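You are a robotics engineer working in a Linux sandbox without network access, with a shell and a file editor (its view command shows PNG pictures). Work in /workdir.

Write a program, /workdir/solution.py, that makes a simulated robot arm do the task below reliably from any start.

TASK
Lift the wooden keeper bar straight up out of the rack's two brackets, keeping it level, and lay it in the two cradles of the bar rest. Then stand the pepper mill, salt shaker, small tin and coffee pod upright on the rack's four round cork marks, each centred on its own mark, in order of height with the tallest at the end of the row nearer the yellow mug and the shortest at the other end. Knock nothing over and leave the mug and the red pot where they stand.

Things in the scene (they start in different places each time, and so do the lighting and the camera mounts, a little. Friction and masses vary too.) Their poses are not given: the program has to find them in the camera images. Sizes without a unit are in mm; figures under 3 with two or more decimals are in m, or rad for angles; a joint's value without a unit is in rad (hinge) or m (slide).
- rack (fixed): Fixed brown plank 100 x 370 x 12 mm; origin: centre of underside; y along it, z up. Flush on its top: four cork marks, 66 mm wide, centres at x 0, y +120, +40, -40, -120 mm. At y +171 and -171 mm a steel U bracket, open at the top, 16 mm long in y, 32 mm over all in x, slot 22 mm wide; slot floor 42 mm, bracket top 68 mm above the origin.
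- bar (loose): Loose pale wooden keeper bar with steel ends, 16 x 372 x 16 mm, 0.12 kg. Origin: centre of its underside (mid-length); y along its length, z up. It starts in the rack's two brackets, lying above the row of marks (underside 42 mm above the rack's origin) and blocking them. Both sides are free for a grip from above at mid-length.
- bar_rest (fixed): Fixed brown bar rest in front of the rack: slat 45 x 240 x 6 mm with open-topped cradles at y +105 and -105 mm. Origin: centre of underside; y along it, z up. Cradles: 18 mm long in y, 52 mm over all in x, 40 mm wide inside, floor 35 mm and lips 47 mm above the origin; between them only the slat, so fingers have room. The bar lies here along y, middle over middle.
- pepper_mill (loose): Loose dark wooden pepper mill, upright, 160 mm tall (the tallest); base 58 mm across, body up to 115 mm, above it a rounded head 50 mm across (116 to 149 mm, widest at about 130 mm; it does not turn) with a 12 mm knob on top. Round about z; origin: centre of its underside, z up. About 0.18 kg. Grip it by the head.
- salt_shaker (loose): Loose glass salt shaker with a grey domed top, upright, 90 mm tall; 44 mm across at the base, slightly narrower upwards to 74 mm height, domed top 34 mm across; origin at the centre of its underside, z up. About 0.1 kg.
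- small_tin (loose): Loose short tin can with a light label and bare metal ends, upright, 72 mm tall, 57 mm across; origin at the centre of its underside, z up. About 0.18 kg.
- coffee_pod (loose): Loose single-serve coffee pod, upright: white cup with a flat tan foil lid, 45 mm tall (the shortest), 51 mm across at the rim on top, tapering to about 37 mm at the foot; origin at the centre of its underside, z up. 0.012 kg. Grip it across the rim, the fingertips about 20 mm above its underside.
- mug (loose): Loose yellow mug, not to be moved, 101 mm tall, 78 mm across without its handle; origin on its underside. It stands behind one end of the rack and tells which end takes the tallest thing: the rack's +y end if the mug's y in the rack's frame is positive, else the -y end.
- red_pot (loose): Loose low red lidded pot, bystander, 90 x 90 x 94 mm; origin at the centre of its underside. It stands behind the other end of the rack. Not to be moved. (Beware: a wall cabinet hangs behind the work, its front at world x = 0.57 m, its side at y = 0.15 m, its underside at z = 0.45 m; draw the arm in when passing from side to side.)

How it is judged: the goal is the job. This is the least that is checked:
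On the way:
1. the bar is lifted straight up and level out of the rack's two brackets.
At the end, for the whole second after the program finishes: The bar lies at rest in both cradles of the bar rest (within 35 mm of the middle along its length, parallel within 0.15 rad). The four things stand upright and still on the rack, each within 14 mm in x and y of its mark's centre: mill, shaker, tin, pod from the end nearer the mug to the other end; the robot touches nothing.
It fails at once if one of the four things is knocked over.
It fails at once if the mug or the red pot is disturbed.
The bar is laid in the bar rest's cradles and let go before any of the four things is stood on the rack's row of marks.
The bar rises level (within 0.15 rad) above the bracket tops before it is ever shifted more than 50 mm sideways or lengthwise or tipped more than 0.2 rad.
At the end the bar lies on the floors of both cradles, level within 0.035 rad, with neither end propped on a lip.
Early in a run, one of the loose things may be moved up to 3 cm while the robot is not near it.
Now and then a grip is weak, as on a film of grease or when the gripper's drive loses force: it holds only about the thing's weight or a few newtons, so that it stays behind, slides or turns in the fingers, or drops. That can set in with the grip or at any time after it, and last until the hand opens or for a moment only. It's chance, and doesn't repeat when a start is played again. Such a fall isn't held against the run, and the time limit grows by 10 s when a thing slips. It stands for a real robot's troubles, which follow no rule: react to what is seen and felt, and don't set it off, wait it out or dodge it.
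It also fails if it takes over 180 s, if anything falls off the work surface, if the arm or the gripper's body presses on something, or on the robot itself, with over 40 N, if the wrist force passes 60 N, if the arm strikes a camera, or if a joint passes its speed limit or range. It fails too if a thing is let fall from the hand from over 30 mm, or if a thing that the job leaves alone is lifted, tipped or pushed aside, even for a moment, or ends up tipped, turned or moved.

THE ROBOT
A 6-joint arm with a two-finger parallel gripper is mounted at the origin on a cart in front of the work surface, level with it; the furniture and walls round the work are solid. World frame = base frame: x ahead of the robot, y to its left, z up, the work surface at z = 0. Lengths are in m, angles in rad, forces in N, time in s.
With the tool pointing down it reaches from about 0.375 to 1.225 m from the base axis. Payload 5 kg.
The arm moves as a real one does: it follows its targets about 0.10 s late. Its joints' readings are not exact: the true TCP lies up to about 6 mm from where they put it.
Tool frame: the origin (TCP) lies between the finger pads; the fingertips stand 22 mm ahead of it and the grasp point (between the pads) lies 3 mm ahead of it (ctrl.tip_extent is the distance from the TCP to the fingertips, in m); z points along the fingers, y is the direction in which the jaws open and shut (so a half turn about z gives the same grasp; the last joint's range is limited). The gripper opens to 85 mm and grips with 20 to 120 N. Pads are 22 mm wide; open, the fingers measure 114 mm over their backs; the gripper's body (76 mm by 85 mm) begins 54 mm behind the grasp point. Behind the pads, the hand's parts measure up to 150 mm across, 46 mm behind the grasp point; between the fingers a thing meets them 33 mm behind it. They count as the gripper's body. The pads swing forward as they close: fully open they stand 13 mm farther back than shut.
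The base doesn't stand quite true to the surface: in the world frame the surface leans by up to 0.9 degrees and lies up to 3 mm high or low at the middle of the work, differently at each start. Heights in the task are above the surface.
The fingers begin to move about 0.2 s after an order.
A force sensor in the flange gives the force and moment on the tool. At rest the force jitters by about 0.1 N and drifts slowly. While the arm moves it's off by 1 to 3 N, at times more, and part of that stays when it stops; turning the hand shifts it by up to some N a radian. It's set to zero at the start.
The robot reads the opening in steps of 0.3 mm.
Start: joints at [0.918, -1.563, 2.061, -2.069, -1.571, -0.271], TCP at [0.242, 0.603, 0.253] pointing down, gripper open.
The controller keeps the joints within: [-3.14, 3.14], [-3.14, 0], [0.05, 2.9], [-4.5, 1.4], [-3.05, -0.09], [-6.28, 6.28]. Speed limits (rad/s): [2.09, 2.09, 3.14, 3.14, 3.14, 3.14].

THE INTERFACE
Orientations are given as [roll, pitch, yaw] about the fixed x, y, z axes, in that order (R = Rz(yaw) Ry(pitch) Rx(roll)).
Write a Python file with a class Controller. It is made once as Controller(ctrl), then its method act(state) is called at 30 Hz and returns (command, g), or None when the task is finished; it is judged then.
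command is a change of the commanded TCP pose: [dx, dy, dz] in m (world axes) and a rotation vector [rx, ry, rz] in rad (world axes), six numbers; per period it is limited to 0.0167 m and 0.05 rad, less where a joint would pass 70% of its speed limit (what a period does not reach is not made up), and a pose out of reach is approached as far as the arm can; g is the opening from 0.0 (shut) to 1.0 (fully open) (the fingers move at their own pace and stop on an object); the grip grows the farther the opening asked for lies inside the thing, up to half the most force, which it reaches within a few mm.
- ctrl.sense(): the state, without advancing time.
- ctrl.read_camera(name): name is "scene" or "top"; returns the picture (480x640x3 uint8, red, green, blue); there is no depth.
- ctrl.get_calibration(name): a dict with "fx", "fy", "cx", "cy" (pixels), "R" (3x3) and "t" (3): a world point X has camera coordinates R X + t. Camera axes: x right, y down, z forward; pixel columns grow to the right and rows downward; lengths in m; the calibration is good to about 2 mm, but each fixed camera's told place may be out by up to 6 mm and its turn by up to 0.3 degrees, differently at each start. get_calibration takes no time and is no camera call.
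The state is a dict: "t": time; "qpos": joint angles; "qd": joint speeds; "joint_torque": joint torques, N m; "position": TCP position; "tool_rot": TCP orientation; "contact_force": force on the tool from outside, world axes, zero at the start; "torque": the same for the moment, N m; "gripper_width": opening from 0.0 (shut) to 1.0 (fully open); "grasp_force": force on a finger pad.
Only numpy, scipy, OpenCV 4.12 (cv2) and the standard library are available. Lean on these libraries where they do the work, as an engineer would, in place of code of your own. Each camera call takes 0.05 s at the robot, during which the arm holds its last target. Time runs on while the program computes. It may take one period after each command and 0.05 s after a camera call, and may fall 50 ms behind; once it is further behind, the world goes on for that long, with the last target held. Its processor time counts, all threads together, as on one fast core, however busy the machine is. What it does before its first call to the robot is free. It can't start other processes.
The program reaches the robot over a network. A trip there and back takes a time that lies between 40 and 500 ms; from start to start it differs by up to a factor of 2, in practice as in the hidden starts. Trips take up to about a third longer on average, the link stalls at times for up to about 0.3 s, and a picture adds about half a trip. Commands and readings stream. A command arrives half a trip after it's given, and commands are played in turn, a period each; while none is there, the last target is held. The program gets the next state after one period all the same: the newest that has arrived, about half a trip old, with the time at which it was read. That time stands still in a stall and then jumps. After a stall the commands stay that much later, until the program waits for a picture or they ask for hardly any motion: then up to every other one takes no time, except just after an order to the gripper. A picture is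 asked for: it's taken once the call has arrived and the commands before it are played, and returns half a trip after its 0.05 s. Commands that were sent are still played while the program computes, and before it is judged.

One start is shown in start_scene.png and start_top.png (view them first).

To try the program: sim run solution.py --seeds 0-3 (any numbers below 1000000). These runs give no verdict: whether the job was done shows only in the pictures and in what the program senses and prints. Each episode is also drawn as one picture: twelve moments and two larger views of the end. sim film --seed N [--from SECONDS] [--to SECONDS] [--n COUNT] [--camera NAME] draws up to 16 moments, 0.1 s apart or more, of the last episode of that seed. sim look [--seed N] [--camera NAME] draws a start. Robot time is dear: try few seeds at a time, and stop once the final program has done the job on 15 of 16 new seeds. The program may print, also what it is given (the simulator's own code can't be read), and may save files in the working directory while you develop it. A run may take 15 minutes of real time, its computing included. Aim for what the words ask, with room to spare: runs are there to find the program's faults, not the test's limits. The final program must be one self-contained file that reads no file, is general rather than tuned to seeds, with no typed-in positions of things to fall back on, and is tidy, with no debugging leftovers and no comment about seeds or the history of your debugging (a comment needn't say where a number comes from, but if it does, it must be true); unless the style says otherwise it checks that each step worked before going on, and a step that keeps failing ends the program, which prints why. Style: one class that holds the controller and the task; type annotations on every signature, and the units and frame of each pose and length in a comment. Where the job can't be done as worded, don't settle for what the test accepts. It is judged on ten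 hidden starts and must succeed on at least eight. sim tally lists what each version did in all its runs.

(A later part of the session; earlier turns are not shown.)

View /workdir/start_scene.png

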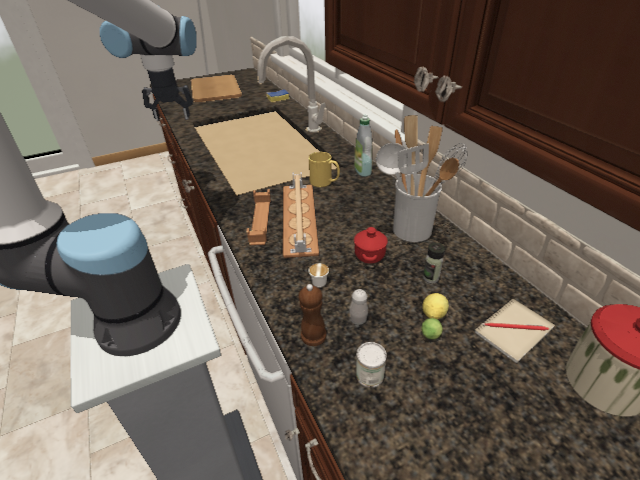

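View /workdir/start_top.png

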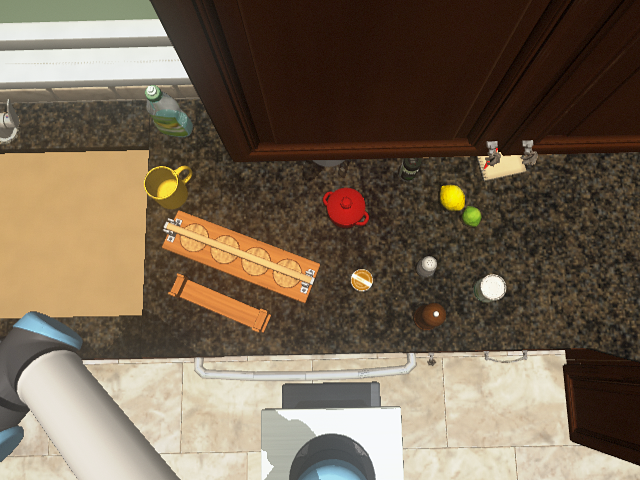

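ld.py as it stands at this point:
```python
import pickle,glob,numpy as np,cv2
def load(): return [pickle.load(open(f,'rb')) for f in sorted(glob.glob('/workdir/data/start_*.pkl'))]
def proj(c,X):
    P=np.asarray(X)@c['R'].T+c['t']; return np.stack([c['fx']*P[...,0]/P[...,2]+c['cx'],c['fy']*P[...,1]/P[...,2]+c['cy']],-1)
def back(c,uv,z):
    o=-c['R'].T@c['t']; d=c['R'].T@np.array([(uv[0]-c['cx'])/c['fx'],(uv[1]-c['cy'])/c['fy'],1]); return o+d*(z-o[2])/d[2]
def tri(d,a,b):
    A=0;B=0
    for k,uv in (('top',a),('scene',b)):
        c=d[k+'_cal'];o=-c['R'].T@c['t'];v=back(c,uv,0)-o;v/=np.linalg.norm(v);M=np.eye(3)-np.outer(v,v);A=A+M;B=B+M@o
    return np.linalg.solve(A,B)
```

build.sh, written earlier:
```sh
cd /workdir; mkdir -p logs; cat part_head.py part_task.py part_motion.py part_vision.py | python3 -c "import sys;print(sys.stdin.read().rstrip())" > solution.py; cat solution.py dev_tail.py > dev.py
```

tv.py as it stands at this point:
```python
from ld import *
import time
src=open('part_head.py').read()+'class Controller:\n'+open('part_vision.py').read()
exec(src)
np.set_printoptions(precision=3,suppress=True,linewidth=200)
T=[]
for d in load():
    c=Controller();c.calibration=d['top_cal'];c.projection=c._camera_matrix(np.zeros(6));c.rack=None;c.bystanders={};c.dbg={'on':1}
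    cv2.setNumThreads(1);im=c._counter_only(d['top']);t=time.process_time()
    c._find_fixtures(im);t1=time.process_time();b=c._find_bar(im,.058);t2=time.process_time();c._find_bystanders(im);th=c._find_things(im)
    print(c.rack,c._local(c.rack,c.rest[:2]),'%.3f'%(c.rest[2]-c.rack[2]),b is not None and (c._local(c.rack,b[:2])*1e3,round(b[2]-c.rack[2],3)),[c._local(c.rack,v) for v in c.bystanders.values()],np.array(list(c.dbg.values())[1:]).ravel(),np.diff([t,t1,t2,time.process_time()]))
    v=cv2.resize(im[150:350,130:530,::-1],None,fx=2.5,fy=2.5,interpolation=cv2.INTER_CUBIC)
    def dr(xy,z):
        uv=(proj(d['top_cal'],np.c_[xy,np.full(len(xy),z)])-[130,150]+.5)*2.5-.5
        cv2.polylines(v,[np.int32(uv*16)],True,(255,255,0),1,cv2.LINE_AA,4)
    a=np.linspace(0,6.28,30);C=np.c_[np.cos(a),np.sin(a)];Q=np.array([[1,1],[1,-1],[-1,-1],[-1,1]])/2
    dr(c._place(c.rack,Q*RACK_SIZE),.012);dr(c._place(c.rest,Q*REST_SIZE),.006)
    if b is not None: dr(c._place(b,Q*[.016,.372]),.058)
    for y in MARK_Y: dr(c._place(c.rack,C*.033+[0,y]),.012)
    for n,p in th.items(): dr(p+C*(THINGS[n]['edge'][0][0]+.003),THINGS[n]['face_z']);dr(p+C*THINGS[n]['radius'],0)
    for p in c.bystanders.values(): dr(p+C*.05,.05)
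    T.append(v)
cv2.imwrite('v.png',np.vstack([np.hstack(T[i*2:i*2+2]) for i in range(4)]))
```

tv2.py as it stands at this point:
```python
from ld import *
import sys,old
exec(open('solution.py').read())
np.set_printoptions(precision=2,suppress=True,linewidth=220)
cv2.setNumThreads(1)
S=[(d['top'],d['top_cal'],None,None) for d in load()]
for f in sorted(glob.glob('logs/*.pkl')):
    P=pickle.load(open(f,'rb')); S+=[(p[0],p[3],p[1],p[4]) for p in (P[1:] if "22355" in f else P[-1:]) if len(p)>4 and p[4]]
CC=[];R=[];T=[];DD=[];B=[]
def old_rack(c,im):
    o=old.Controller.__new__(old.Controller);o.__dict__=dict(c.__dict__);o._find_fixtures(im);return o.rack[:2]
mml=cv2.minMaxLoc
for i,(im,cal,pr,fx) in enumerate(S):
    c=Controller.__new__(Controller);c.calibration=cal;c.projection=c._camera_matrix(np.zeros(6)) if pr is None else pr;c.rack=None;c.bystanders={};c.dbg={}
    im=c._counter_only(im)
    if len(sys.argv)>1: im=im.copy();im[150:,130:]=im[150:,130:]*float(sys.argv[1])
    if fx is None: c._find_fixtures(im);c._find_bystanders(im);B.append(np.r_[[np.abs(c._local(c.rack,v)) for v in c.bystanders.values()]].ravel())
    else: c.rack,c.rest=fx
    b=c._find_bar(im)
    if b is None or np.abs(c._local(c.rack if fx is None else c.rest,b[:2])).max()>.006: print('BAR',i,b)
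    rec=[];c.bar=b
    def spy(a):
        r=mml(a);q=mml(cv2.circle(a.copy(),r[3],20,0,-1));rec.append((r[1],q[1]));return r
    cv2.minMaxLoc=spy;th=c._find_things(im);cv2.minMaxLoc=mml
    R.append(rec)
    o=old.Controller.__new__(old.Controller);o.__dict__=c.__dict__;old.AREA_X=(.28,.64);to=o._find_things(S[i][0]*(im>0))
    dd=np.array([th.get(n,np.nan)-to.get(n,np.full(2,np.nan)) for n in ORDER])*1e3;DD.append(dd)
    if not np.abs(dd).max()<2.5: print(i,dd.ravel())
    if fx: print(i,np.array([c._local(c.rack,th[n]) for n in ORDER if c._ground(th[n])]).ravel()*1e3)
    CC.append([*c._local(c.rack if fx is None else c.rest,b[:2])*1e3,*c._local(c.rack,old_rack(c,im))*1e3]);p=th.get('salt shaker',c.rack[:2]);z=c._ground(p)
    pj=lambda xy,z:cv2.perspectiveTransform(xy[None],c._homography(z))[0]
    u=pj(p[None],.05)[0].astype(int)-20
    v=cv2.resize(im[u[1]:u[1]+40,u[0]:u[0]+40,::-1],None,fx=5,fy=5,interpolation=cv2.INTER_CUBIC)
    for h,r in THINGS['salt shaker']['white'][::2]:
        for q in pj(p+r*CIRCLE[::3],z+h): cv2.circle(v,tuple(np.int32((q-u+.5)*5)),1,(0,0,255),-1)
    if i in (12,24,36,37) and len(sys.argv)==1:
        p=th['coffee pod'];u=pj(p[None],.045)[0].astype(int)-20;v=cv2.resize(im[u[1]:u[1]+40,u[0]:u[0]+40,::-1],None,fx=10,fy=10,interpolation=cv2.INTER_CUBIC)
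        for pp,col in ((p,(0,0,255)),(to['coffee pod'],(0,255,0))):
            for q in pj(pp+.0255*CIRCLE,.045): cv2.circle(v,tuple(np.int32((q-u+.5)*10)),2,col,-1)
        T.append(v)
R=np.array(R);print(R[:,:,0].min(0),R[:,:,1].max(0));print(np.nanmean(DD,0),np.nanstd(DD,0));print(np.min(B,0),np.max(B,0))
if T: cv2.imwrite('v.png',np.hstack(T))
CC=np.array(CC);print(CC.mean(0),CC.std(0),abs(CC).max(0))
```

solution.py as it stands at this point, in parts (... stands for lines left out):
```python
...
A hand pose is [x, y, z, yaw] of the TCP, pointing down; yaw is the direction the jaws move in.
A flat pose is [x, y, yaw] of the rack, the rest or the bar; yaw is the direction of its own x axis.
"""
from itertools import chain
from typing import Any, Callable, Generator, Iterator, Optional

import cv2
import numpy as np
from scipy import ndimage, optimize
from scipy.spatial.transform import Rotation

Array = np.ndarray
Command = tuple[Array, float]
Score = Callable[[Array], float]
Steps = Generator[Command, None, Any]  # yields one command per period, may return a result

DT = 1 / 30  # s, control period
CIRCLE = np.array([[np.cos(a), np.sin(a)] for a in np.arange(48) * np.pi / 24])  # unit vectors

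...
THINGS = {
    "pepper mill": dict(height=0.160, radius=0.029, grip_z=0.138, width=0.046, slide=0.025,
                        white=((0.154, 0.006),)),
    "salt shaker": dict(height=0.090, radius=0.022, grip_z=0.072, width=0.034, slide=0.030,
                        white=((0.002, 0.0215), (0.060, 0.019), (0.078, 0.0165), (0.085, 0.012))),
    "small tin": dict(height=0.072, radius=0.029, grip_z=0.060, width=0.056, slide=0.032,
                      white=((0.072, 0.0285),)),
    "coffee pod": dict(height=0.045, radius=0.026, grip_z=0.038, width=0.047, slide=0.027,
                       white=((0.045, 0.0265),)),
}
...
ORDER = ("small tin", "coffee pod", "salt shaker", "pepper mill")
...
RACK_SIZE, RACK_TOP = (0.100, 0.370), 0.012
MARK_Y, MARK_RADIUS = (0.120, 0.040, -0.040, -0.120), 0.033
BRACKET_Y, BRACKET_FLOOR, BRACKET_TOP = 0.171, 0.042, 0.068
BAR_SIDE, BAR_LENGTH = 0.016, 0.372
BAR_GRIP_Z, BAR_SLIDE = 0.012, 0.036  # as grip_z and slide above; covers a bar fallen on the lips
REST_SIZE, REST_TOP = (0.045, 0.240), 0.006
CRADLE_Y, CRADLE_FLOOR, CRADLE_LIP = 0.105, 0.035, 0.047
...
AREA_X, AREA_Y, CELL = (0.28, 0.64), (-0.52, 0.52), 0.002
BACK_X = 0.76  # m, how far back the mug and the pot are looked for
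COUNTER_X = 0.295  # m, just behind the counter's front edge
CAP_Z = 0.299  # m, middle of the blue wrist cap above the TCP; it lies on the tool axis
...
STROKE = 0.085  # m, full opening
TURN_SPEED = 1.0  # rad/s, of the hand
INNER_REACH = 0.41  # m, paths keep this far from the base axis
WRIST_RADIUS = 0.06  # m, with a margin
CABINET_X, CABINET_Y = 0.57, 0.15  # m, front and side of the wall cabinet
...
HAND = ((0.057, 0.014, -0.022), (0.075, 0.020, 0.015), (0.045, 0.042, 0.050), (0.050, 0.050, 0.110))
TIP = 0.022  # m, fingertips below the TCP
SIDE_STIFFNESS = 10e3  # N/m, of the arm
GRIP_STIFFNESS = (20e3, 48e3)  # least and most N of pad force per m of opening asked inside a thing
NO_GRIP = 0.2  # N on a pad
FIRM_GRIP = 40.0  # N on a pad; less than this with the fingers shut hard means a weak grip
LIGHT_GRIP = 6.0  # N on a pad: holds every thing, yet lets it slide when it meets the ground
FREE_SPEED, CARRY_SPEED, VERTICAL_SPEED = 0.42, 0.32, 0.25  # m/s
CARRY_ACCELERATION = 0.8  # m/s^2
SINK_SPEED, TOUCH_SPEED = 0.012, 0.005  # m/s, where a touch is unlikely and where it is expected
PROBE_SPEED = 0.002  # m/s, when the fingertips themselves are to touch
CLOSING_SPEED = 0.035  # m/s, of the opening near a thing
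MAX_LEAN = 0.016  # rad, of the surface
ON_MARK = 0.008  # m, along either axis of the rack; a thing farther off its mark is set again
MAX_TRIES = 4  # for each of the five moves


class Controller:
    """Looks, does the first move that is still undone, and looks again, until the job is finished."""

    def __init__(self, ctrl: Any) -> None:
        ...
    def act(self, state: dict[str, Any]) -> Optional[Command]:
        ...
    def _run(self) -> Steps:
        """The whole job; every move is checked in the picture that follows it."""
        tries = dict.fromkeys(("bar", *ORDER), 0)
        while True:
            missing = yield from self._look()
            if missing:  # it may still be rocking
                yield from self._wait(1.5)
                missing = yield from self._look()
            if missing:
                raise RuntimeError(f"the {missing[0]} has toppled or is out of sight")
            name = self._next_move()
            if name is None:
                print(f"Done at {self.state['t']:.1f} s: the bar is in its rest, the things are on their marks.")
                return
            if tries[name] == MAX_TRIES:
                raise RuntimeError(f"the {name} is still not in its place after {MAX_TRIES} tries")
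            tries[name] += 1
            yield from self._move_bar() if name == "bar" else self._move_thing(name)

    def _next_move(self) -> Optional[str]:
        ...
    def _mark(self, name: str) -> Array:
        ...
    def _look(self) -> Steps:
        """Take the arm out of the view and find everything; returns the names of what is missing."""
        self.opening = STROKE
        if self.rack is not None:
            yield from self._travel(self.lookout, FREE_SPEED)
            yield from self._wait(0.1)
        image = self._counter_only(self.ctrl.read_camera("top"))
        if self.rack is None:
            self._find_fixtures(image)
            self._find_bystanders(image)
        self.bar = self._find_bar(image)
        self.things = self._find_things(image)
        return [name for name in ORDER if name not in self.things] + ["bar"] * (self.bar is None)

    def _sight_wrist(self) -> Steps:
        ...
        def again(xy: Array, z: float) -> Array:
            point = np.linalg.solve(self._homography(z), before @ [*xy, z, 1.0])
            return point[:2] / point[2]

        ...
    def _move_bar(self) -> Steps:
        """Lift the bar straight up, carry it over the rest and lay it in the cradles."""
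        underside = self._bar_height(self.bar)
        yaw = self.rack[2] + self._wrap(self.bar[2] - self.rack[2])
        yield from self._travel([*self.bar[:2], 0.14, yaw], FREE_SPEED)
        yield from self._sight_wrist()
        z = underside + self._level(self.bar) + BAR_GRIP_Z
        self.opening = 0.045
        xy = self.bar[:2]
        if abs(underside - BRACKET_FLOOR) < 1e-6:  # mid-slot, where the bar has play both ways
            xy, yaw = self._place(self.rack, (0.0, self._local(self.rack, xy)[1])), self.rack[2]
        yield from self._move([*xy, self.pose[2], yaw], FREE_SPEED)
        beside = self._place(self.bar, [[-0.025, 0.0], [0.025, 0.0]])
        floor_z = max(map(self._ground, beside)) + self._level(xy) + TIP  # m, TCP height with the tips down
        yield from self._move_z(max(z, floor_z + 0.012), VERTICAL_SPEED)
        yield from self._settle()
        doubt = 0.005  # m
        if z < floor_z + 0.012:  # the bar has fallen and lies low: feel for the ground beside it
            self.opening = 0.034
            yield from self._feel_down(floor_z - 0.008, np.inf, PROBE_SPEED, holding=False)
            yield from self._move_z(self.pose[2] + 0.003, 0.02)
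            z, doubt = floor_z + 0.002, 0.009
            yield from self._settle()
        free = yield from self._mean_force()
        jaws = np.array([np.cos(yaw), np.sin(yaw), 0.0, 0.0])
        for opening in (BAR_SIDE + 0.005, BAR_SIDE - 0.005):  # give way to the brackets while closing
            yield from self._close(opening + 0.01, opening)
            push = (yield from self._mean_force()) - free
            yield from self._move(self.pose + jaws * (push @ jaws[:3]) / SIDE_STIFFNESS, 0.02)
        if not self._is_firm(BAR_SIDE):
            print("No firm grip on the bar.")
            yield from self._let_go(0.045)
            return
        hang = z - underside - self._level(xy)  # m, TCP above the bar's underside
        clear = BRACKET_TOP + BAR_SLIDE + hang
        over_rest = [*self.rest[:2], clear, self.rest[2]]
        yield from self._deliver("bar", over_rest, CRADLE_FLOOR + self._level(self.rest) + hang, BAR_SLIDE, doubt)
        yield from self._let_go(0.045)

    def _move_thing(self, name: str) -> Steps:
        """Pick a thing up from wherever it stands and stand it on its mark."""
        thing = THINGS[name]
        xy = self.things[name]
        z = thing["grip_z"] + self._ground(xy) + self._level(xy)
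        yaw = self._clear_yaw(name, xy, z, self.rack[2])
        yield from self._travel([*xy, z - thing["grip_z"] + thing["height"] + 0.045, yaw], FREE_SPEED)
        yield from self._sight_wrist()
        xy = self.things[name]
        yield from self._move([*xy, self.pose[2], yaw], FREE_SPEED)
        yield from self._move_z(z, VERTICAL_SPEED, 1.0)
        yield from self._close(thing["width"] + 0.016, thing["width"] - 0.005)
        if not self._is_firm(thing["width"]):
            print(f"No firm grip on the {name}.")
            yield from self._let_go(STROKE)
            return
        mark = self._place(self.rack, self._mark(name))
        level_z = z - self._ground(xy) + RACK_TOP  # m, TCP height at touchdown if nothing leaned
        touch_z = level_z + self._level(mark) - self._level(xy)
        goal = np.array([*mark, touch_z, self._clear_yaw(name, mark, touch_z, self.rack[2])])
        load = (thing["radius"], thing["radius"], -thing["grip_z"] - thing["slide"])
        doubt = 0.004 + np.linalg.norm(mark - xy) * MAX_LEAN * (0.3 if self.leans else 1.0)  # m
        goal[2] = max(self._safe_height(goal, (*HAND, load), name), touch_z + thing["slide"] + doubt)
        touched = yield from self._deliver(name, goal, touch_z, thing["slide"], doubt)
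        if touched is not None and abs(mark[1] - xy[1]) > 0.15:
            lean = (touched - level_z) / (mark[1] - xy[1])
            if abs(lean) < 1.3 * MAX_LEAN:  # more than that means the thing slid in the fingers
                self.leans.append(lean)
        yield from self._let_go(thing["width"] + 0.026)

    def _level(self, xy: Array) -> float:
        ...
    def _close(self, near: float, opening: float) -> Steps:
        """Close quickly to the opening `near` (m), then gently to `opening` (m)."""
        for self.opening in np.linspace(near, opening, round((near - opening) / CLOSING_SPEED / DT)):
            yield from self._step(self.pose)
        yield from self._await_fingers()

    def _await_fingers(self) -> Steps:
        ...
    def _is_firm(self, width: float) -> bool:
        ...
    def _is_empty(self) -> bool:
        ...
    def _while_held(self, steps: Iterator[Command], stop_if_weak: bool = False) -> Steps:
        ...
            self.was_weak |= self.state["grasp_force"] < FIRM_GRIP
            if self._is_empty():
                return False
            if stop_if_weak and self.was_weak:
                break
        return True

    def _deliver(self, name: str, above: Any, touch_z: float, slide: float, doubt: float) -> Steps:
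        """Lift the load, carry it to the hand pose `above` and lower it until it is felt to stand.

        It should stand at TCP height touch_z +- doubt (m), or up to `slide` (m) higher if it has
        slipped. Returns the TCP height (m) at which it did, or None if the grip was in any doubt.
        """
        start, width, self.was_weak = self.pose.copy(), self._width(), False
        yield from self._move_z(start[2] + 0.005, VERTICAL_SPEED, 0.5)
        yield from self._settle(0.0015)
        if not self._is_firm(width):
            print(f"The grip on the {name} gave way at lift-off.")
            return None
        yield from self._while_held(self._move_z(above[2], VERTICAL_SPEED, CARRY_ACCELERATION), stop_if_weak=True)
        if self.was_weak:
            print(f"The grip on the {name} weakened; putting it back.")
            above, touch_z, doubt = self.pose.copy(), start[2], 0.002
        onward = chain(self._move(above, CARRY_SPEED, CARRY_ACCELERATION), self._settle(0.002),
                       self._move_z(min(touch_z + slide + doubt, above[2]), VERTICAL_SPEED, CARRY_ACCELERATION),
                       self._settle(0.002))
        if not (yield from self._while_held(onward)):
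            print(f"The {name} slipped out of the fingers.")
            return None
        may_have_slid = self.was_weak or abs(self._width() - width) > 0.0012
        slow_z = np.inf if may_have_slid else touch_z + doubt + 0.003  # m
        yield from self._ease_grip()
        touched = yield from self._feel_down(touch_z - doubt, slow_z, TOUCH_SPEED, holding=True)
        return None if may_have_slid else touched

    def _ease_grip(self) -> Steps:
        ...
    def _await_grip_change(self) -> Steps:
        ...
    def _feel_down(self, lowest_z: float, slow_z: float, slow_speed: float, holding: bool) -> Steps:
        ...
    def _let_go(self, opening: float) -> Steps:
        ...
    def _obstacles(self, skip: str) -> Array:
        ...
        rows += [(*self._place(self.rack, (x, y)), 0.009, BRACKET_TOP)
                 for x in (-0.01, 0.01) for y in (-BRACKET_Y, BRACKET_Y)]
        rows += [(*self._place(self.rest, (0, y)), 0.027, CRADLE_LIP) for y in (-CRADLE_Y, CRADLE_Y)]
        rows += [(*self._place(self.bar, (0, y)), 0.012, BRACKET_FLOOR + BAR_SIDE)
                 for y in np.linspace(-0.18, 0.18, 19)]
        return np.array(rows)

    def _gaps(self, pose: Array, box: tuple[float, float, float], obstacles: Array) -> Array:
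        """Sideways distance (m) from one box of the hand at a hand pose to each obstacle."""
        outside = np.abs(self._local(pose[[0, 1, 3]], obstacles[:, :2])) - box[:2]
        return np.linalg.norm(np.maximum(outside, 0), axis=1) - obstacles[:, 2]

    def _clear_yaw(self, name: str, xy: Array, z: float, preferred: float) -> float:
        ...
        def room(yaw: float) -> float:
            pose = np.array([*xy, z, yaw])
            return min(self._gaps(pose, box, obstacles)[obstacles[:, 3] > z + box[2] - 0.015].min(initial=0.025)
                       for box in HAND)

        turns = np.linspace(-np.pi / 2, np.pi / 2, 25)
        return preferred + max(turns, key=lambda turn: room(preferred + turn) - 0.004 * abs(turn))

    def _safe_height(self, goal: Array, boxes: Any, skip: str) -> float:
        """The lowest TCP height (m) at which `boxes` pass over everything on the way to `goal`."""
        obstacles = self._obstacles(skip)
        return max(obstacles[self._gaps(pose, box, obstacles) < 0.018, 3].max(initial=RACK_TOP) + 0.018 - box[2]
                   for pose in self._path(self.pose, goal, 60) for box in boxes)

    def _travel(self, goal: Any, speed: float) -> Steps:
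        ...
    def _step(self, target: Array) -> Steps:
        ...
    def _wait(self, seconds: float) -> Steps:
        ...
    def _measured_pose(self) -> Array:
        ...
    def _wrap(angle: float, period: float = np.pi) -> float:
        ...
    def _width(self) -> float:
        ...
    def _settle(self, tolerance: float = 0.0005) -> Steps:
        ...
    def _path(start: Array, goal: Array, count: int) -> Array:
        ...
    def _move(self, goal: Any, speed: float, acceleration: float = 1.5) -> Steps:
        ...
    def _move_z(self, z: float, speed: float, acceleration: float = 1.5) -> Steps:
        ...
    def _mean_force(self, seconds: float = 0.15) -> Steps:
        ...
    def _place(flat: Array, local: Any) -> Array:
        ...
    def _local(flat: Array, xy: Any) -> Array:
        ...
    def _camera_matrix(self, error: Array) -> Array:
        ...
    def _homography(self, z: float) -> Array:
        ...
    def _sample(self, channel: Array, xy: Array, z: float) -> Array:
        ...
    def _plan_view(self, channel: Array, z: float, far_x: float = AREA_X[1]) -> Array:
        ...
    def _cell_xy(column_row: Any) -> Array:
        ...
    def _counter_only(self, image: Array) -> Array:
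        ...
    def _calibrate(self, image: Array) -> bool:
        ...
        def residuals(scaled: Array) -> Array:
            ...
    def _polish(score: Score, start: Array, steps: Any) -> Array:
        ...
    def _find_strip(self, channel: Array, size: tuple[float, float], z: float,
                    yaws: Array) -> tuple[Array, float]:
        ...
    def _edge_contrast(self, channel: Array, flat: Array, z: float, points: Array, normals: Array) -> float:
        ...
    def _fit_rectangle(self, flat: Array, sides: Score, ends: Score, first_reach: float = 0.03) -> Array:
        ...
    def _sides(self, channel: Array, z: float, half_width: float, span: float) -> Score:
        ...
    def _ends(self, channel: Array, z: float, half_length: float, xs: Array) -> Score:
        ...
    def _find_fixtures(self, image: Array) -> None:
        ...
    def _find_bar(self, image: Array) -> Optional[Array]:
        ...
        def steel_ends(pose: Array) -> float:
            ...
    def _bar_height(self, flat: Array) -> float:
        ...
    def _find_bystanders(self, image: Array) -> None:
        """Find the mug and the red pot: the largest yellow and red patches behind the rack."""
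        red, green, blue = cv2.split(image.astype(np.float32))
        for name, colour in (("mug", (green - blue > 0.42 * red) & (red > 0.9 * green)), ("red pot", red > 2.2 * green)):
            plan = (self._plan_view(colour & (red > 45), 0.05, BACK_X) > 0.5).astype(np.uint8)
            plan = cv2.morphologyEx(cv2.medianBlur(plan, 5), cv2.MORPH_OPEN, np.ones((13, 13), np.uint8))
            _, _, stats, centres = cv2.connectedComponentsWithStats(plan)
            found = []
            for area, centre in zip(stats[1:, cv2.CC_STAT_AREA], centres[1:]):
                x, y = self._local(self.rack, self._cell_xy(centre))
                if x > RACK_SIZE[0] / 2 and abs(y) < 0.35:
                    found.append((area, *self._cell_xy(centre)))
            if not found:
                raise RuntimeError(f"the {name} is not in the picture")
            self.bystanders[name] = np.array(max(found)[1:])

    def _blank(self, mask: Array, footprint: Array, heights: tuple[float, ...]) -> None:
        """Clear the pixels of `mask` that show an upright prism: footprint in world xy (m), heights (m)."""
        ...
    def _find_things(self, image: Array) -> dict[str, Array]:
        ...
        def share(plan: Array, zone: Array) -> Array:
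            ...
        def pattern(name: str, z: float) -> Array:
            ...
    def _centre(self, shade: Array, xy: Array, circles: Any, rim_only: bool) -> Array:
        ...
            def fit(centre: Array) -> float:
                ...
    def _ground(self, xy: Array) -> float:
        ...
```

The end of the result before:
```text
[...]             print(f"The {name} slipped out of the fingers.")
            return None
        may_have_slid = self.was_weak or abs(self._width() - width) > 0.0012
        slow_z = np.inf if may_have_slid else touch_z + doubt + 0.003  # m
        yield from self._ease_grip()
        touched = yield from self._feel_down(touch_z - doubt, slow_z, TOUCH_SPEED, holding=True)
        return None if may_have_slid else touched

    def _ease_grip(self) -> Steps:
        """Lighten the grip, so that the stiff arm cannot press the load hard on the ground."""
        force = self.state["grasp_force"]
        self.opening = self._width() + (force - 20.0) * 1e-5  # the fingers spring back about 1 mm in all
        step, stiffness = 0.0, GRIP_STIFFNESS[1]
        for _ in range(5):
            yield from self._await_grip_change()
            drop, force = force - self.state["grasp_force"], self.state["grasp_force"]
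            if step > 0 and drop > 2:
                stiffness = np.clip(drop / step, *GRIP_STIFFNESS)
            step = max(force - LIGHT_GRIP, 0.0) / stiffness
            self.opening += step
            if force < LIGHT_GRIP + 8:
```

```bash
cd /workdir; python3 - <<'E'
import re
s=open('part_task.py').read()
s=s.replace('''            self._find_fixtures(image)
            self._find_bystanders(image)
''','''            self._find_fixtures(image)
        self._find_bystanders(image)
''')
s=s.replace('''        for self.opening in np.linspace(near, opening, round((near - opening) / CLOSING_SPEED / DT)):
''','''        for between in np.linspace(near, opening, round((near - opening) / CLOSING_SPEED / DT)):
            self.opening = between
''')
s=s.replace('''            yield from self._move_bar() if name == "bar" else self._move_thing(name)
''','''            if name == "bar":
                yield from self._move_bar()
            else:
                yield from self._move_thing(name)
''')
s=s.replace("above: Any","above: ArrayLike").replace("goal: Any","goal: ArrayLike").replace("boxes: Any","boxes: tuple[Box, ...]").replace("box: tuple[float, float, float]","box: Box")
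s=s.replace("        z = underside + self._level(self.bar) + BAR_GRIP_Z\n","        z = underside + self._level(self.bar) + BAR_GRIP_Z  # m, TCP height in the grip\n")
s=s.replace("        clear = BRACKET_TOP + BAR_SLIDE + hang\n        over_rest = [*self.rest[:2], clear, self.rest[2]]\n","        over_rest = [*self.rest[:2], BRACKET_TOP + BAR_SLIDE + hang, self.rest[2]]  # hand pose\n")
s=s.replace('''        xy = self.things[name]
        z = thing["grip_z"] + self._ground(xy) + self._level(xy)
''','''        xy = self.things[name]  # m, world
        z = thing["grip_z"] + self._ground(xy) + self._level(xy)  # m, TCP height in the grip
''').replace("        mark = self._place(self.rack, self._mark(name))\n","        mark = self._place(self.rack, self._mark(name))  # m, world xy\n")
s=s.replace('''-thing["grip_z"] - thing["slide"])\n''','''-thing["grip_z"] - thing["slide"])  # a box like HAND's\n''')
s=s.replace("        underside = self._bar_height(self.bar)\n","        underside = self._bar_height(self.bar)  # m\n").replace("        xy = self.bar[:2]\n","        xy = self.bar[:2]  # m, world\n")
s=s.replace("            point = np.linalg.solve(self._homography(z), before",'            """World xy (m) of a point at height z (m), as the corrected camera sees it."""\n            point = np.linalg.solve(self._homography(z), before')
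open('part_task.py','w').write(s)
for f in ('part_vision.py','part_motion.py'):
    s=open(f).read()
    s=re.sub(r"(local|xy|column_row|steps|circles|goal): Any",r"\1: ArrayLike",s)
    s=s.replace('''            if not found:
                raise RuntimeError(f"the {name} is not in the picture")
            self.bystanders[name] = np.array(max(found)[1:])''','''            if found:
                self.bystanders[name] = np.array(max(found)[1:])
            elif name not in self.bystanders:
                raise RuntimeError(f"the {name} is not in the picture")''')
    open(f,'w').write(s)
s=open('part_head.py').read()
s=s.replace("import numpy as np\n","import numpy as np\nfrom numpy.typing import ArrayLike\n").replace("Command = tuple","Box = tuple[float, float, float]\nCommand = tuple")
open('part_head.py','w').write(s)
E
sh build.sh; cat > tv3.py <<'E'
from ld import *
exec(open('solution.py').read())
cv2.setNumThreads(1)
for f in sorted(glob.glob('logs/*.pkl')):
    P=pickle.load(open(f,'rb'));prev=None;out=[]
    c=Controller.__new__(Controller);c.calibration=P[0][3];c.projection=c._camera_matrix(np.zeros(6));c.bystanders={}
    for k,p in enumerate(P):
        im=c._counter_only(p[0])
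        if k==0:c._find_fixtures(im)
        c.bar=c._find_bar(im);c._find_bystanders(im);th=c._find_things(im)|c.bystanders
        if len(th)<6: out.append(('missing',k))
        if prev:
            for n in th:
                if n in prev and .004<np.linalg.norm(th[n]-prev[n])<.05: out.append((n,round(P[k-1][2]),round(p[2]),round(1e3*np.linalg.norm(th[n]-prev[n]))))
        prev=th
    print(f,out)
E
python3 tv3.py
```

```text
logs/221742_1555.pkl [('pepper mill', 0, 9, 20)]
logs/222054_1634.pkl [('pepper mill', 0, 14, 20)]
logs/222054_1636.pkl [('small tin', 0, 14, 29)]
logs/222054_1637.pkl [('pepper mill', 0, 14, 18)]
logs/222054_1638.pkl [('salt shaker', 0, 15, 22), ('salt shaker', 61, 71, 6), ('salt shaker', 71, 80, 5), ('salt shaker', 80, 90, 4), ('salt shaker', 90, 99, 4)]
logs/222431_1769.pkl [('pepper mill', 0, 15, 17)]
logs/222431_1772.pkl [('salt shaker', 0, 14, 25)]
logs/222431_1773.pkl [('coffee pod', 0, 15, 24)]
logs/222432_1770.pkl [('pepper mill', 0, 15, 20)]
logs/223554_2407.pkl [('salt shaker', 0, 16, 22)]
logs/223554_2409.pkl [('pepper mill', 0, 16, 22)]
logs/223554_2411.pkl [('coffee pod', 0, 15, 25)]
logs/223555_2408.pkl [('coffee pod', 0, 16, 17)]
logs/224004_2539.pkl [('salt shaker', 0, 11, 21), ('missing', 3), ('missing', 4), ('missing', 5)]
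logs/224004_2541.pkl [('pepper mill', 0, 9, 16), ('missing', 4), ('missing', 5)]
logs/224005_2540.pkl [('coffee pod', 0, 8, 21), ('small tin', 45, 53, 6), ('small tin', 53, 60, 6)]
logs/224005_2542.pkl []
```

```bash
cd /workdir; cat > inj_tail.py <<'E'

_D=Controller
class Controller(_D):
    def __init__(s,ctrl):
        super().__init__(ctrl); s.done=set(); s.cur=None; s.t0=-9
    def _deliver(s,name,above,*a):
        if name not in s.done: s.cur=(name,s.pose[:2].copy(),np.array(above[:2]),a[0])
        r=yield from super()._deliver(name,above,*a); s.cur=None; return r
    def act(s,st):
        c=super().act(st)
        if s.cur and c is not None:
            n,a,b,tz=s.cur
            go=(n=='bar' and np.linalg.norm(s.pose[:2]-a)>.6*np.linalg.norm(b-a)) or (n=='small tin' and s.tag=='feel' and s.pose[2]<tz+.036)
            if go and n not in s.done: print('   INJECT',n,round(st['t'],1)); s.done.add(n); s.t0=st['t']
        if c is not None and st['t']-s.t0<.25: return c[0],c[1]+.008/.085
        return c
E
cat dev.py inj_tail.py > inj.py; sim run inj.py --seeds 22-23 > o1.txt; cat o1.txt
```

```text
seed 22: ran (126.65 s, 2.12 s of it while the program computed)
  peaks (forces smoothed over 0.04 s; joint_speed as a share of its limit): {'wrist_N': 26.48, 'joint_speed': 0.57}
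  printed:
    id 224500_2720
    0.0 bar [124.6, 11.2, 71.8] miss []
       INJECT bar 7.2
       WEAK 7.78 [401. 226. 116.]
    The bar slipped out of the fingers.
       bar w 15.1 F 59 -> w 0.0 F 0; ease 0.0s F 0.0; carry z 116 touch None peak before 4 touch 4
    10.6 bar [-7.7, 0.9, 4.2] miss []
       INJECT small tin 23.4
       small tin w 56.2 F 48 -> w 56.8 F 10; ease 0.2s F 12.3; carry z 270 touch 31.6 peak before 10 touch 34
    27.7 bar [-7.7, 1.1, 4.8] ('small ', [22.5, -8.5]) miss []
       small tin w 55.8 F 62 -> w 56.2 F 48; ease 1.3s F 7.2; carry z 122 touch 0.0 peak before 26 touch 15
    42.6 bar [-7.6, 1.0, 4.3] ('small ', [-0.0, 0.2]) miss []
       WEAK 48.8 [ 407. -360.   38.]
    The grip on the coffee pod gave way at lift-off.
       coffee pod w 47.3 F 60 -> w 0.0 F 0; ease 0.0s F 15.5; carry z 243 touch None peak before 16 touch 12
    53.3 bar [-7.6, 0.9, 4.8] ('small ', [-0.1, 0.1]) miss []
       WEAK 59.35 [ 403. -359.   38.]
    The grip on the coffee pod gave way at lift-off.
       coffee pod w 47.3 F 60 -> w 0.0 F 0; ease 0.0s F 29.4; carry z 243 touch None peak before 12 touch 12
    63.9 bar [-7.6, 0.9, 4.8] ('small ', [-0.0, 0.2]) miss []
       coffee pod w 47.3 F 60 -> w 47.3 F 61; ease 2.0s F 7.2; carry z 243 touch -3.0 peak before 11 touch 13
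    87.0 bar [-7.7, 0.9, 4.7] ('small ', [-0.1, 0.2]) ('coffee', [0.2, -4.0]) miss []
       salt shaker w 33.8 F 49 -> w 33.5 F 58; ease 2.1s F 10.6; carry z 280 touch -0.2 peak before 13 touch 21
    107.3 bar [-7.6, 0.9, 4.8] ('small ', [-0.1, 0.2]) ('coffee', [0.2, -4.0]) ('salt s', [2.0, -1.1]) miss []
       pepper mill w 45.0 F 60 -> w 44.7 F 61; ease 1.9s F 7.4; carry z 249 touch 0.2 peak before 25 touch 13
    124.4 bar [-7.6, 0.9, 4.8] ('small ', [-0.1, 0.2]) ('coffee', [0.1, -4.0]) ('salt s', [1.7, -1.3]) ('pepper', [0.3, -1.8]) miss []
    Done at 124.4 s: the bar is in its rest, the things are on their marks.
seed 23: stopped at 22.12 s: the force at the wrist passed 60 N (22.12 s, 0.4 s of it while the program computed)
  peaks (forces smoothed over 0.04 s; joint_speed as a share of its limit): {'wrist_N': 61.92, 'joint_speed': 0.57}
  printed:
    id 224500_2723
    0.0 bar [117.1, 7.6, 24.2] miss []
       INJECT bar 6.6
       WEAK 7.0 [419. 255. 116.]
    The bar slipped out of the fingers.
       bar w 15.1 F 58 -> w 0.0 F 0; ease 0.0s F 0.0; carry z 116 touch None peak before 6 touch 4
    9.9 bar [-11.1, -0.5, 0.4] miss []
       INJECT small tin 21.4
seed 22 drawn, picture: /workdir/pics/film_66_22.png
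seed 23 drawn, picture: /workdir/pics/film_66_23.png
2 run
```

```bash
cd /workdir; tail -40 logs/224500_2723.log | awk 'NR%2==0'; echo; awk '$2>23.3&&$2<25.5&&NR%2==0&&$1!=""' logs/224500_2720.log | grep -E '^(feel|ease|-)'; echo;  awk '$2>48.3&&$2<49.8&&NR%3==0' logs/224500_2720.log | grep -E '^(carry|-)'
```

```text
feel 20.77 [ 489.3  184.7  115.  -367.4] [-0.1 -0.  -0.1] [-0.1  0.1 -1.5] g56.92 w56.82 F9.3
feel 20.84 [ 489.3  184.7  114.6 -367.4] [-0.1 -0.   0.3] [-0.1 -0.2 -1.3] g56.92 w56.82 F9.3
feel 20.88 [ 489.3  184.7  113.8 -367.4] [-0.1 -0.   1.1] [-0.1  0.  -1.3] g56.92 w56.82 F9.3
feel 20.94 [ 489.3  184.7  113.  -367.4] [-0.1 -0.   1.9] [-0.1  0.2 -1.3] g56.92 w56.82 F9.3
feel 21.03 [ 489.3  184.7  112.2 -367.4] [-0.1 -0.   2.7] [-0.1  0.1 -1.2] g56.92 w56.82 F9.3
feel 21.10 [ 489.3  184.7  111.4 -367.4] [-0.1 -0.   3.4] [ 0.3 -0.2 -1. ] g56.92 w56.82 F8.4
feel 21.16 [ 489.3  184.7  110.6 -367.4] [-0.1 -0.   3.8] [-0.2  0.  -1.3] g56.92 w56.82 F7.1
feel 21.20 [ 489.3  184.7  109.8 -367.4] [-0.1 -0.   4.1] [-0.5  0.2 -1.3] g56.92 w56.82 F7.1
feel 21.31 [ 489.3  184.7  109.  -367.4] [-0.1 -0.   3.7] [-0.2  0.3 -1. ] g56.92 w56.82 F7.1
feel 21.38 [ 489.3  184.7  108.2 -367.4] [-0.1 -0.   3.7] [-0.4  0.2 -1. ] g56.92 w56.82 F7.1
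feel 21.43 [ 489.3  184.7  107.4 -367.4] [-0.1 -0.   3.9] [ 0.2  0.4 -0.9] g56.92 w56.82 F7.1
feel 21.48 [ 489.3  184.7  106.6 -367.4] [-0.1 -0.   3.9] [ 0.1  0.3 -1.2] g56.92 w56.82 F7.1
feel 21.56 [ 489.3  184.7  105.8 -367.4] [-0.1 -0.   3.9] [-0.1  0.5 -1.6] g56.92 w56.82 F7.1
feel 21.62 [ 489.3  184.7  105.  -367.4] [-0.1 -0.   4. ] [ 0.2  0.3 -1.2] g56.92 w56.82 F7.1
feel 21.69 [ 489.3  184.7  104.2 -367.4] [-0.1 -0.   3.9] [ 0.1 -0.1 -1.2] g56.92 w56.82 F7.1
feel 21.77 [ 489.3  184.7  103.4 -367.4] [-0.1 -0.   3.8] [ 0.   0.1 -1.4] g56.92 w56.82 F7.1
feel 21.82 [ 489.3  184.7  103.  -367.4] [-0.1 -0.   3.5] [0.4 0.2 0.1] g53.92 w60.44 F0.0
feel 21.90 [ 489.3  184.7  103.  -367.4] [-0.  -0.   2.7] [-1.   0.1  2.2] g53.92 w65.03 F0.9
feel 21.93 [ 489.3  184.7  103.  -367.4] [-0.  -0.   2.3] [0.1 0.4 0.3] g53.92 w65.03 F0.0
feel 22.02 [ 489.3  184.7  103.  -367.4] [0.1 0.  1.3] [-5.3  1.  19.2] g53.92 w65.03 F9.6

feel 23.33 [ 503.5  244.2  108.7 -204.9] [-0.1 -0.   5.4] [-0.6  0.  -1. ] g56.82 w56.82 F6.3
feel 23.40 [ 503.5  244.2  107.9 -204.9] [-0.1 -0.   5.4] [-0.7 -0.2 -1.1] g56.82 w56.82 F6.3
feel 23.46 [ 503.5  244.2  107.2 -204.9] [-0.1 -0.   5.4] [-0.4 -0.  -1.2] g56.82 w56.82 F6.3
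feel 23.51 [ 503.5  244.2  106.6 -204.9] [-0.1 -0.   5.4] [-0.8 -0.3 -1.2] g56.82 w56.82 F6.3
feel 23.60 [ 503.5  244.2  105.8 -204.9] [-0.1 -0.   5.1] [-0.5  0.1 -1.1] g56.82 w56.82 F6.3
feel 23.67 [ 503.5  244.2  105.  -204.9] [-0.2 -0.   5.2] [-0.8 -0.5 -1.3] g56.82 w56.82 F6.3
feel 23.72 [ 503.5  244.2  104.3 -204.9] [-0.1 -0.   5.4] [-0.1 -0.6 -1.2] g56.82 w56.82 F6.3
feel 23.80 [ 503.5  244.2  103.6 -204.9] [-0.1 -0.   5.2] [-0.2 -0.8 -1.7] g56.82 w56.82 F6.3
feel 23.87 [ 503.5  244.2  102.8 -204.9] [-0.1 -0.   5.3] [ 0.2 -0.1 -1.4] g56.82 w56.82 F6.3
feel 23.90 [ 503.5  244.2  102.3 -204.9] [-0.1 -0.   5.4] [ 0.  -0.4 -1. ] g56.82 w56.82 F6.3
feel 23.97 [ 503.5  244.2  101.9 -204.9] [-0.1 -0.   5.1] [-0.3 -0.7  0.4] g53.82 w57.48 F0.0
feel 24.06 [ 503.5  244.2  101.9 -204.9] [-0.  -0.   4.2] [-0.3 -0.4  0.7] g53.82 w64.71 F0.0
feel 24.12 [ 503.5  244.2  101.9 -204.9] [ 0.  -0.   3.5] [-0.4 -0.4  0.8] g53.82 w64.71 F0.0
feel 24.19 [ 503.5  244.2  101.9 -204.9] [ 0.  -0.   2.7] [-0.9 -0.8  0.9] g53.82 w64.71 F0.0
feel 24.25 [ 503.5  244.2  101.9 -204.9] [ 0.  -0.   2.1] [-0.7 -0.8  0.7] g53.82 w62.41 F0.0
feel 24.33 [ 503.5  244.2  101.9 -204.9] [0.3 0.  1.4] [-1.9 -0.9 12.2] g53.82 w56.82 F6.1
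feel 24.38 [ 503.5  244.2  101.9 -204.9] [0.7 0.1 1.3] [-2.7 -0.3 17.4] g53.82 w56.82 F8.5
feel 24.43 [ 503.5  244.2  101.9 -204.9] [1.  0.1 1.2] [-3.6 -0.3 20.6] g53.82 w56.82 F10.0
feel 24.52 [ 503.5  244.2  101.9 -204.9] [1.2 0.2 1.2] [-4.  -0.2 20.9] g53.82 w56.82 F10.2
ease 24.55 [ 503.5  244.2  101.9 -204.9] [1.2 0.2 1.2] [-4.  -0.3 21.3] g56.72 w56.82 F10.2
ease 24.64 [ 503.5  244.2  101.9 -204.9] [1.8 0.1 1.7] [-2.1 -4.  24.7] g56.72 w53.87 F12.3
ease 24.72 [ 503.5  244.2  101.9 -204.9] [1.8 0.  1.7] [-1.9 -3.5 25.1] g56.72 w53.87 F12.3
feel 24.80 [ 503.5  244.2  101.9 -204.9] [1.8 0.  1.7] [-2.  -3.5 25.2] g56.86 w53.87 F12.3
feel 24.86 [ 503.5  244.2  101.9 -204.9] [1.8 0.  1.7] [-1.8 -3.4 25.4] g56.86 w53.87 F12.3
feel 24.93 [ 503.5  244.2  101.9 -204.9] [1.8 0.  1.7] [-2.  -3.3 25.1] g56.86 w53.87 F12.3
feel 25.00 [ 503.5  244.2  101.9 -204.9] [1.8 0.  1.6] [-2.1 -3.7 25.2] g56.86 w53.87 F12.3
- 25.07 [ 503.5  244.2  101.9 -204.9] [1.8 0.  1.7] [-2.  -3.4 25.5] g82.00 w53.87 F12.3
- 25.12 [ 503.5  244.2  101.9 -204.9] [1.8 0.  1.7] [-1.9 -3.9 25.4] g82.00 w53.87 F12.3
- 25.20 [ 503.5  244.2  101.9 -204.9] [1.4 0.1 1.3] [-4.3  0.1 19.2] g82.00 w56.49 F9.6
- 25.27 [ 503.5  244.2  101.9 -204.9] [1.3 0.2 1.2] [-3.7 -0.5 21.5] g82.00 w56.82 F10.2
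- 25.32 [ 503.5  244.2  101.9 -204.9] [1.3 0.2 1.2] [-3.8 -0.7 21.6] g82.00 w56.82 F10.3
- 25.39 [ 503.5  244.2  101.9 -204.9] [1.2 0.2 1.2] [-3.8 -0.1 21.4] g82.00 w56.82 F10.1
- 25.43 [ 503.5  244.2  101.9 -204.9] [1.2 0.2 1.2] [-3.9 -0.2 21.3] g82.00 w56.82 F10.1

- 48.37 [ 406.6 -359.8   38.  -204.6] [-0.  0. -0.] [-0.1  0.1  0.8] g42.00 w53.21 F0.0
- 48.45 [ 406.6 -359.8   38.  -204.6] [ 0.  0. -0.] [-0.3 -0.   0.9] g42.00 w49.93 F0.1
carry 48.56 [ 406.6 -359.8   38.6 -204.6] [ 0.2 -0.4 -0.2] [-1.1  1.4 11.7] g42.00 w47.30 F59.7
carry 48.66 [ 406.6 -359.8   42.4 -204.6] [ 0.3 -0.4 -4. ] [-0.9  1.1 10.5] g42.00 w47.30 F59.9
carry 48.77 [ 406.6 -359.8   43.  -204.6] [ 0.1 -0.1 -4.9] [-0.3 -0.1  0.6] g42.00 w46.97 F61.6
carry 48.83 [ 406.6 -359.8   43.  -204.6] [-0.   0.  -4.9] [-0.3 -0.2  0.6] g42.00 w48.28 F17.6
carry 48.95 [ 406.6 -359.8   43.  -204.6] [-0.   0.1 -2.3] [-0.3 -0.2  0.8] g42.00 w48.61 F15.5
- 49.05 [ 406.6 -359.8   43.  -204.6] [ 0.  -0.1 -0.4] [ 0.2 -0.5 -0. ] g73.00 w48.61 F15.5
- 49.12 [ 406.6 -359.8   43.  -204.6] [ 0.  -0.1 -0. ] [ 0.3 -0.3 -0.5] g73.00 w48.61 F15.5
- 49.26 [ 406.6 -359.8   43.  -204.6] [-0. -0. -0.] [-0.1 -0.3 -0.8] g73.00 w48.61 F15.5
- 49.37 [ 406.6 -359.8   43.  -204.6] [-0.  0. -0.] [-0.2 -0.5 -0.7] g73.00 w48.61 F15.5
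- 49.44 [ 406.6 -359.8   43.  -204.6] [-0.  0. -0.] [ 0.2 -0.3 -0.6] g73.00 w51.90 F0.0
- 49.57 [ 406.6 -359.8   43.  -204.6] [-0.  0. -0.] [ 0.  -0.5 -0.7] g73.00 w69.63 F0.0
- 49.67 [ 406.6 -359.8   52.8 -204.6] [ 0.  -0.  -9.8] [-0.2 -0.4 -0.5] g73.00 w72.92 F0.0
- 49.77 [ 406.6 -359.8   75.5 -204.6] [  0.   -0.  -32.5] [-0.2 -0.2 -0.6] g73.00 w72.92 F0.0
```

```bash
cd /workdir; sed -i 's/MAX_TRIES = 4/MAX_TRIES = 5/' part_head.py; sh build.sh; sed -n '/def _feel_down/,$p' solution.py | awk 'length>120' ; awk 'length>120{print FILENAME": "FNR}' solution.py; sim run solution.py --seeds 200-207
```

```text
        for name, colour in (("mug", (green - blue > 0.42 * red) & (red > 0.9 * green)), ("red pot", red > 2.2 * green)):
solution.py: 694
seed 200: ran (102.09 s, 1.49 s of it while the program computed)
  peaks (forces smoothed over 0.04 s; joint_speed as a share of its limit): {'wrist_N': 25.29, 'joint_speed': 0.59}
  printed:
    Done at 100.1 s: the bar is in its rest, the things are on their marks.
seed 201: ran (112.44 s, 1.41 s of it while the program computed)
  peaks (forces smoothed over 0.04 s; joint_speed as a share of its limit): {'wrist_N': 31.46, 'joint_speed': 0.58}
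  printed:
    The grip on the salt shaker weakened; putting it back.
    Done at 110.4 s: the bar is in its rest, the things are on their marks.
seed 202: ran (107.63 s, 1.5 s of it while the program computed)
  peaks (forces smoothed over 0.04 s; joint_speed as a share of its limit): {'wrist_N': 21.15, 'joint_speed': 0.58}
  printed:
    The grip on the pepper mill weakened; putting it back.
    Done at 105.8 s: the bar is in its rest, the things are on their marks.
seed 203: ran (106.98 s, 1.5 s of it while the program computed)
  peaks (forces smoothed over 0.04 s; joint_speed as a share of its limit): {'wrist_N': 31.19, 'joint_speed': 0.58}
  printed:
    The grip on the salt shaker gave way at lift-off.
    Done at 105.0 s: the bar is in its rest, the things are on their marks.
seed 204: ran (98.02 s, 1.51 s of it while the program computed)
  peaks (forces smoothed over 0.04 s; joint_speed as a share of its limit): {'wrist_N': 29.82, 'joint_speed': 0.58}
  printed:
    Done at 95.8 s: the bar is in its rest, the things are on their marks.
seed 205: ran (128.66 s, 1.53 s of it while the program computed)
  peaks (forces smoothed over 0.04 s; joint_speed as a share of its limit): {'wrist_N': 24.99, 'joint_speed': 0.58}
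  printed:
    The grip on the small tin weakened; putting it back.
    The grip on the coffee pod gave way at lift-off.
    Done at 126.8 s: the bar is in its rest, the things are on their marks.
seed 206: ran (92.76 s, 1.28 s of it while the program computed)
  peaks (forces smoothed over 0.04 s; joint_speed as a share of its limit): {'wrist_N': 23.47, 'joint_speed': 0.56}
  printed:
    Done at 91.0 s: the bar is in its rest, the things are on their marks.
seed 207: ran (91.14 s, 1.3 s of it while the program computed)
  peaks (forces smoothed over 0.04 s; joint_speed as a share of its limit): {'wrist_N': 24.16, 'joint_speed': 0.58}
  printed:
    Done at 89.3 s: the bar is in its rest, the things are on their marks.
seed 200 drawn, picture: /workdir/pics/film_74_200.png
seed 201 drawn, picture: /workdir/pics/film_74_201.png
seed 202 drawn, picture: /workdir/pics/film_74_202.png
seed 203 drawn, picture: /workdir/pics/film_74_203.png
seed 204 drawn, picture: /workdir/pics/film_74_204.png
seed 205 drawn, picture: /workdir/pics/film_74_205.png
seed 206 drawn, picture: /workdir/pics/film_74_206.png
seed 207 drawn, picture: /workdir/pics/film_74_207.png
8 run
```

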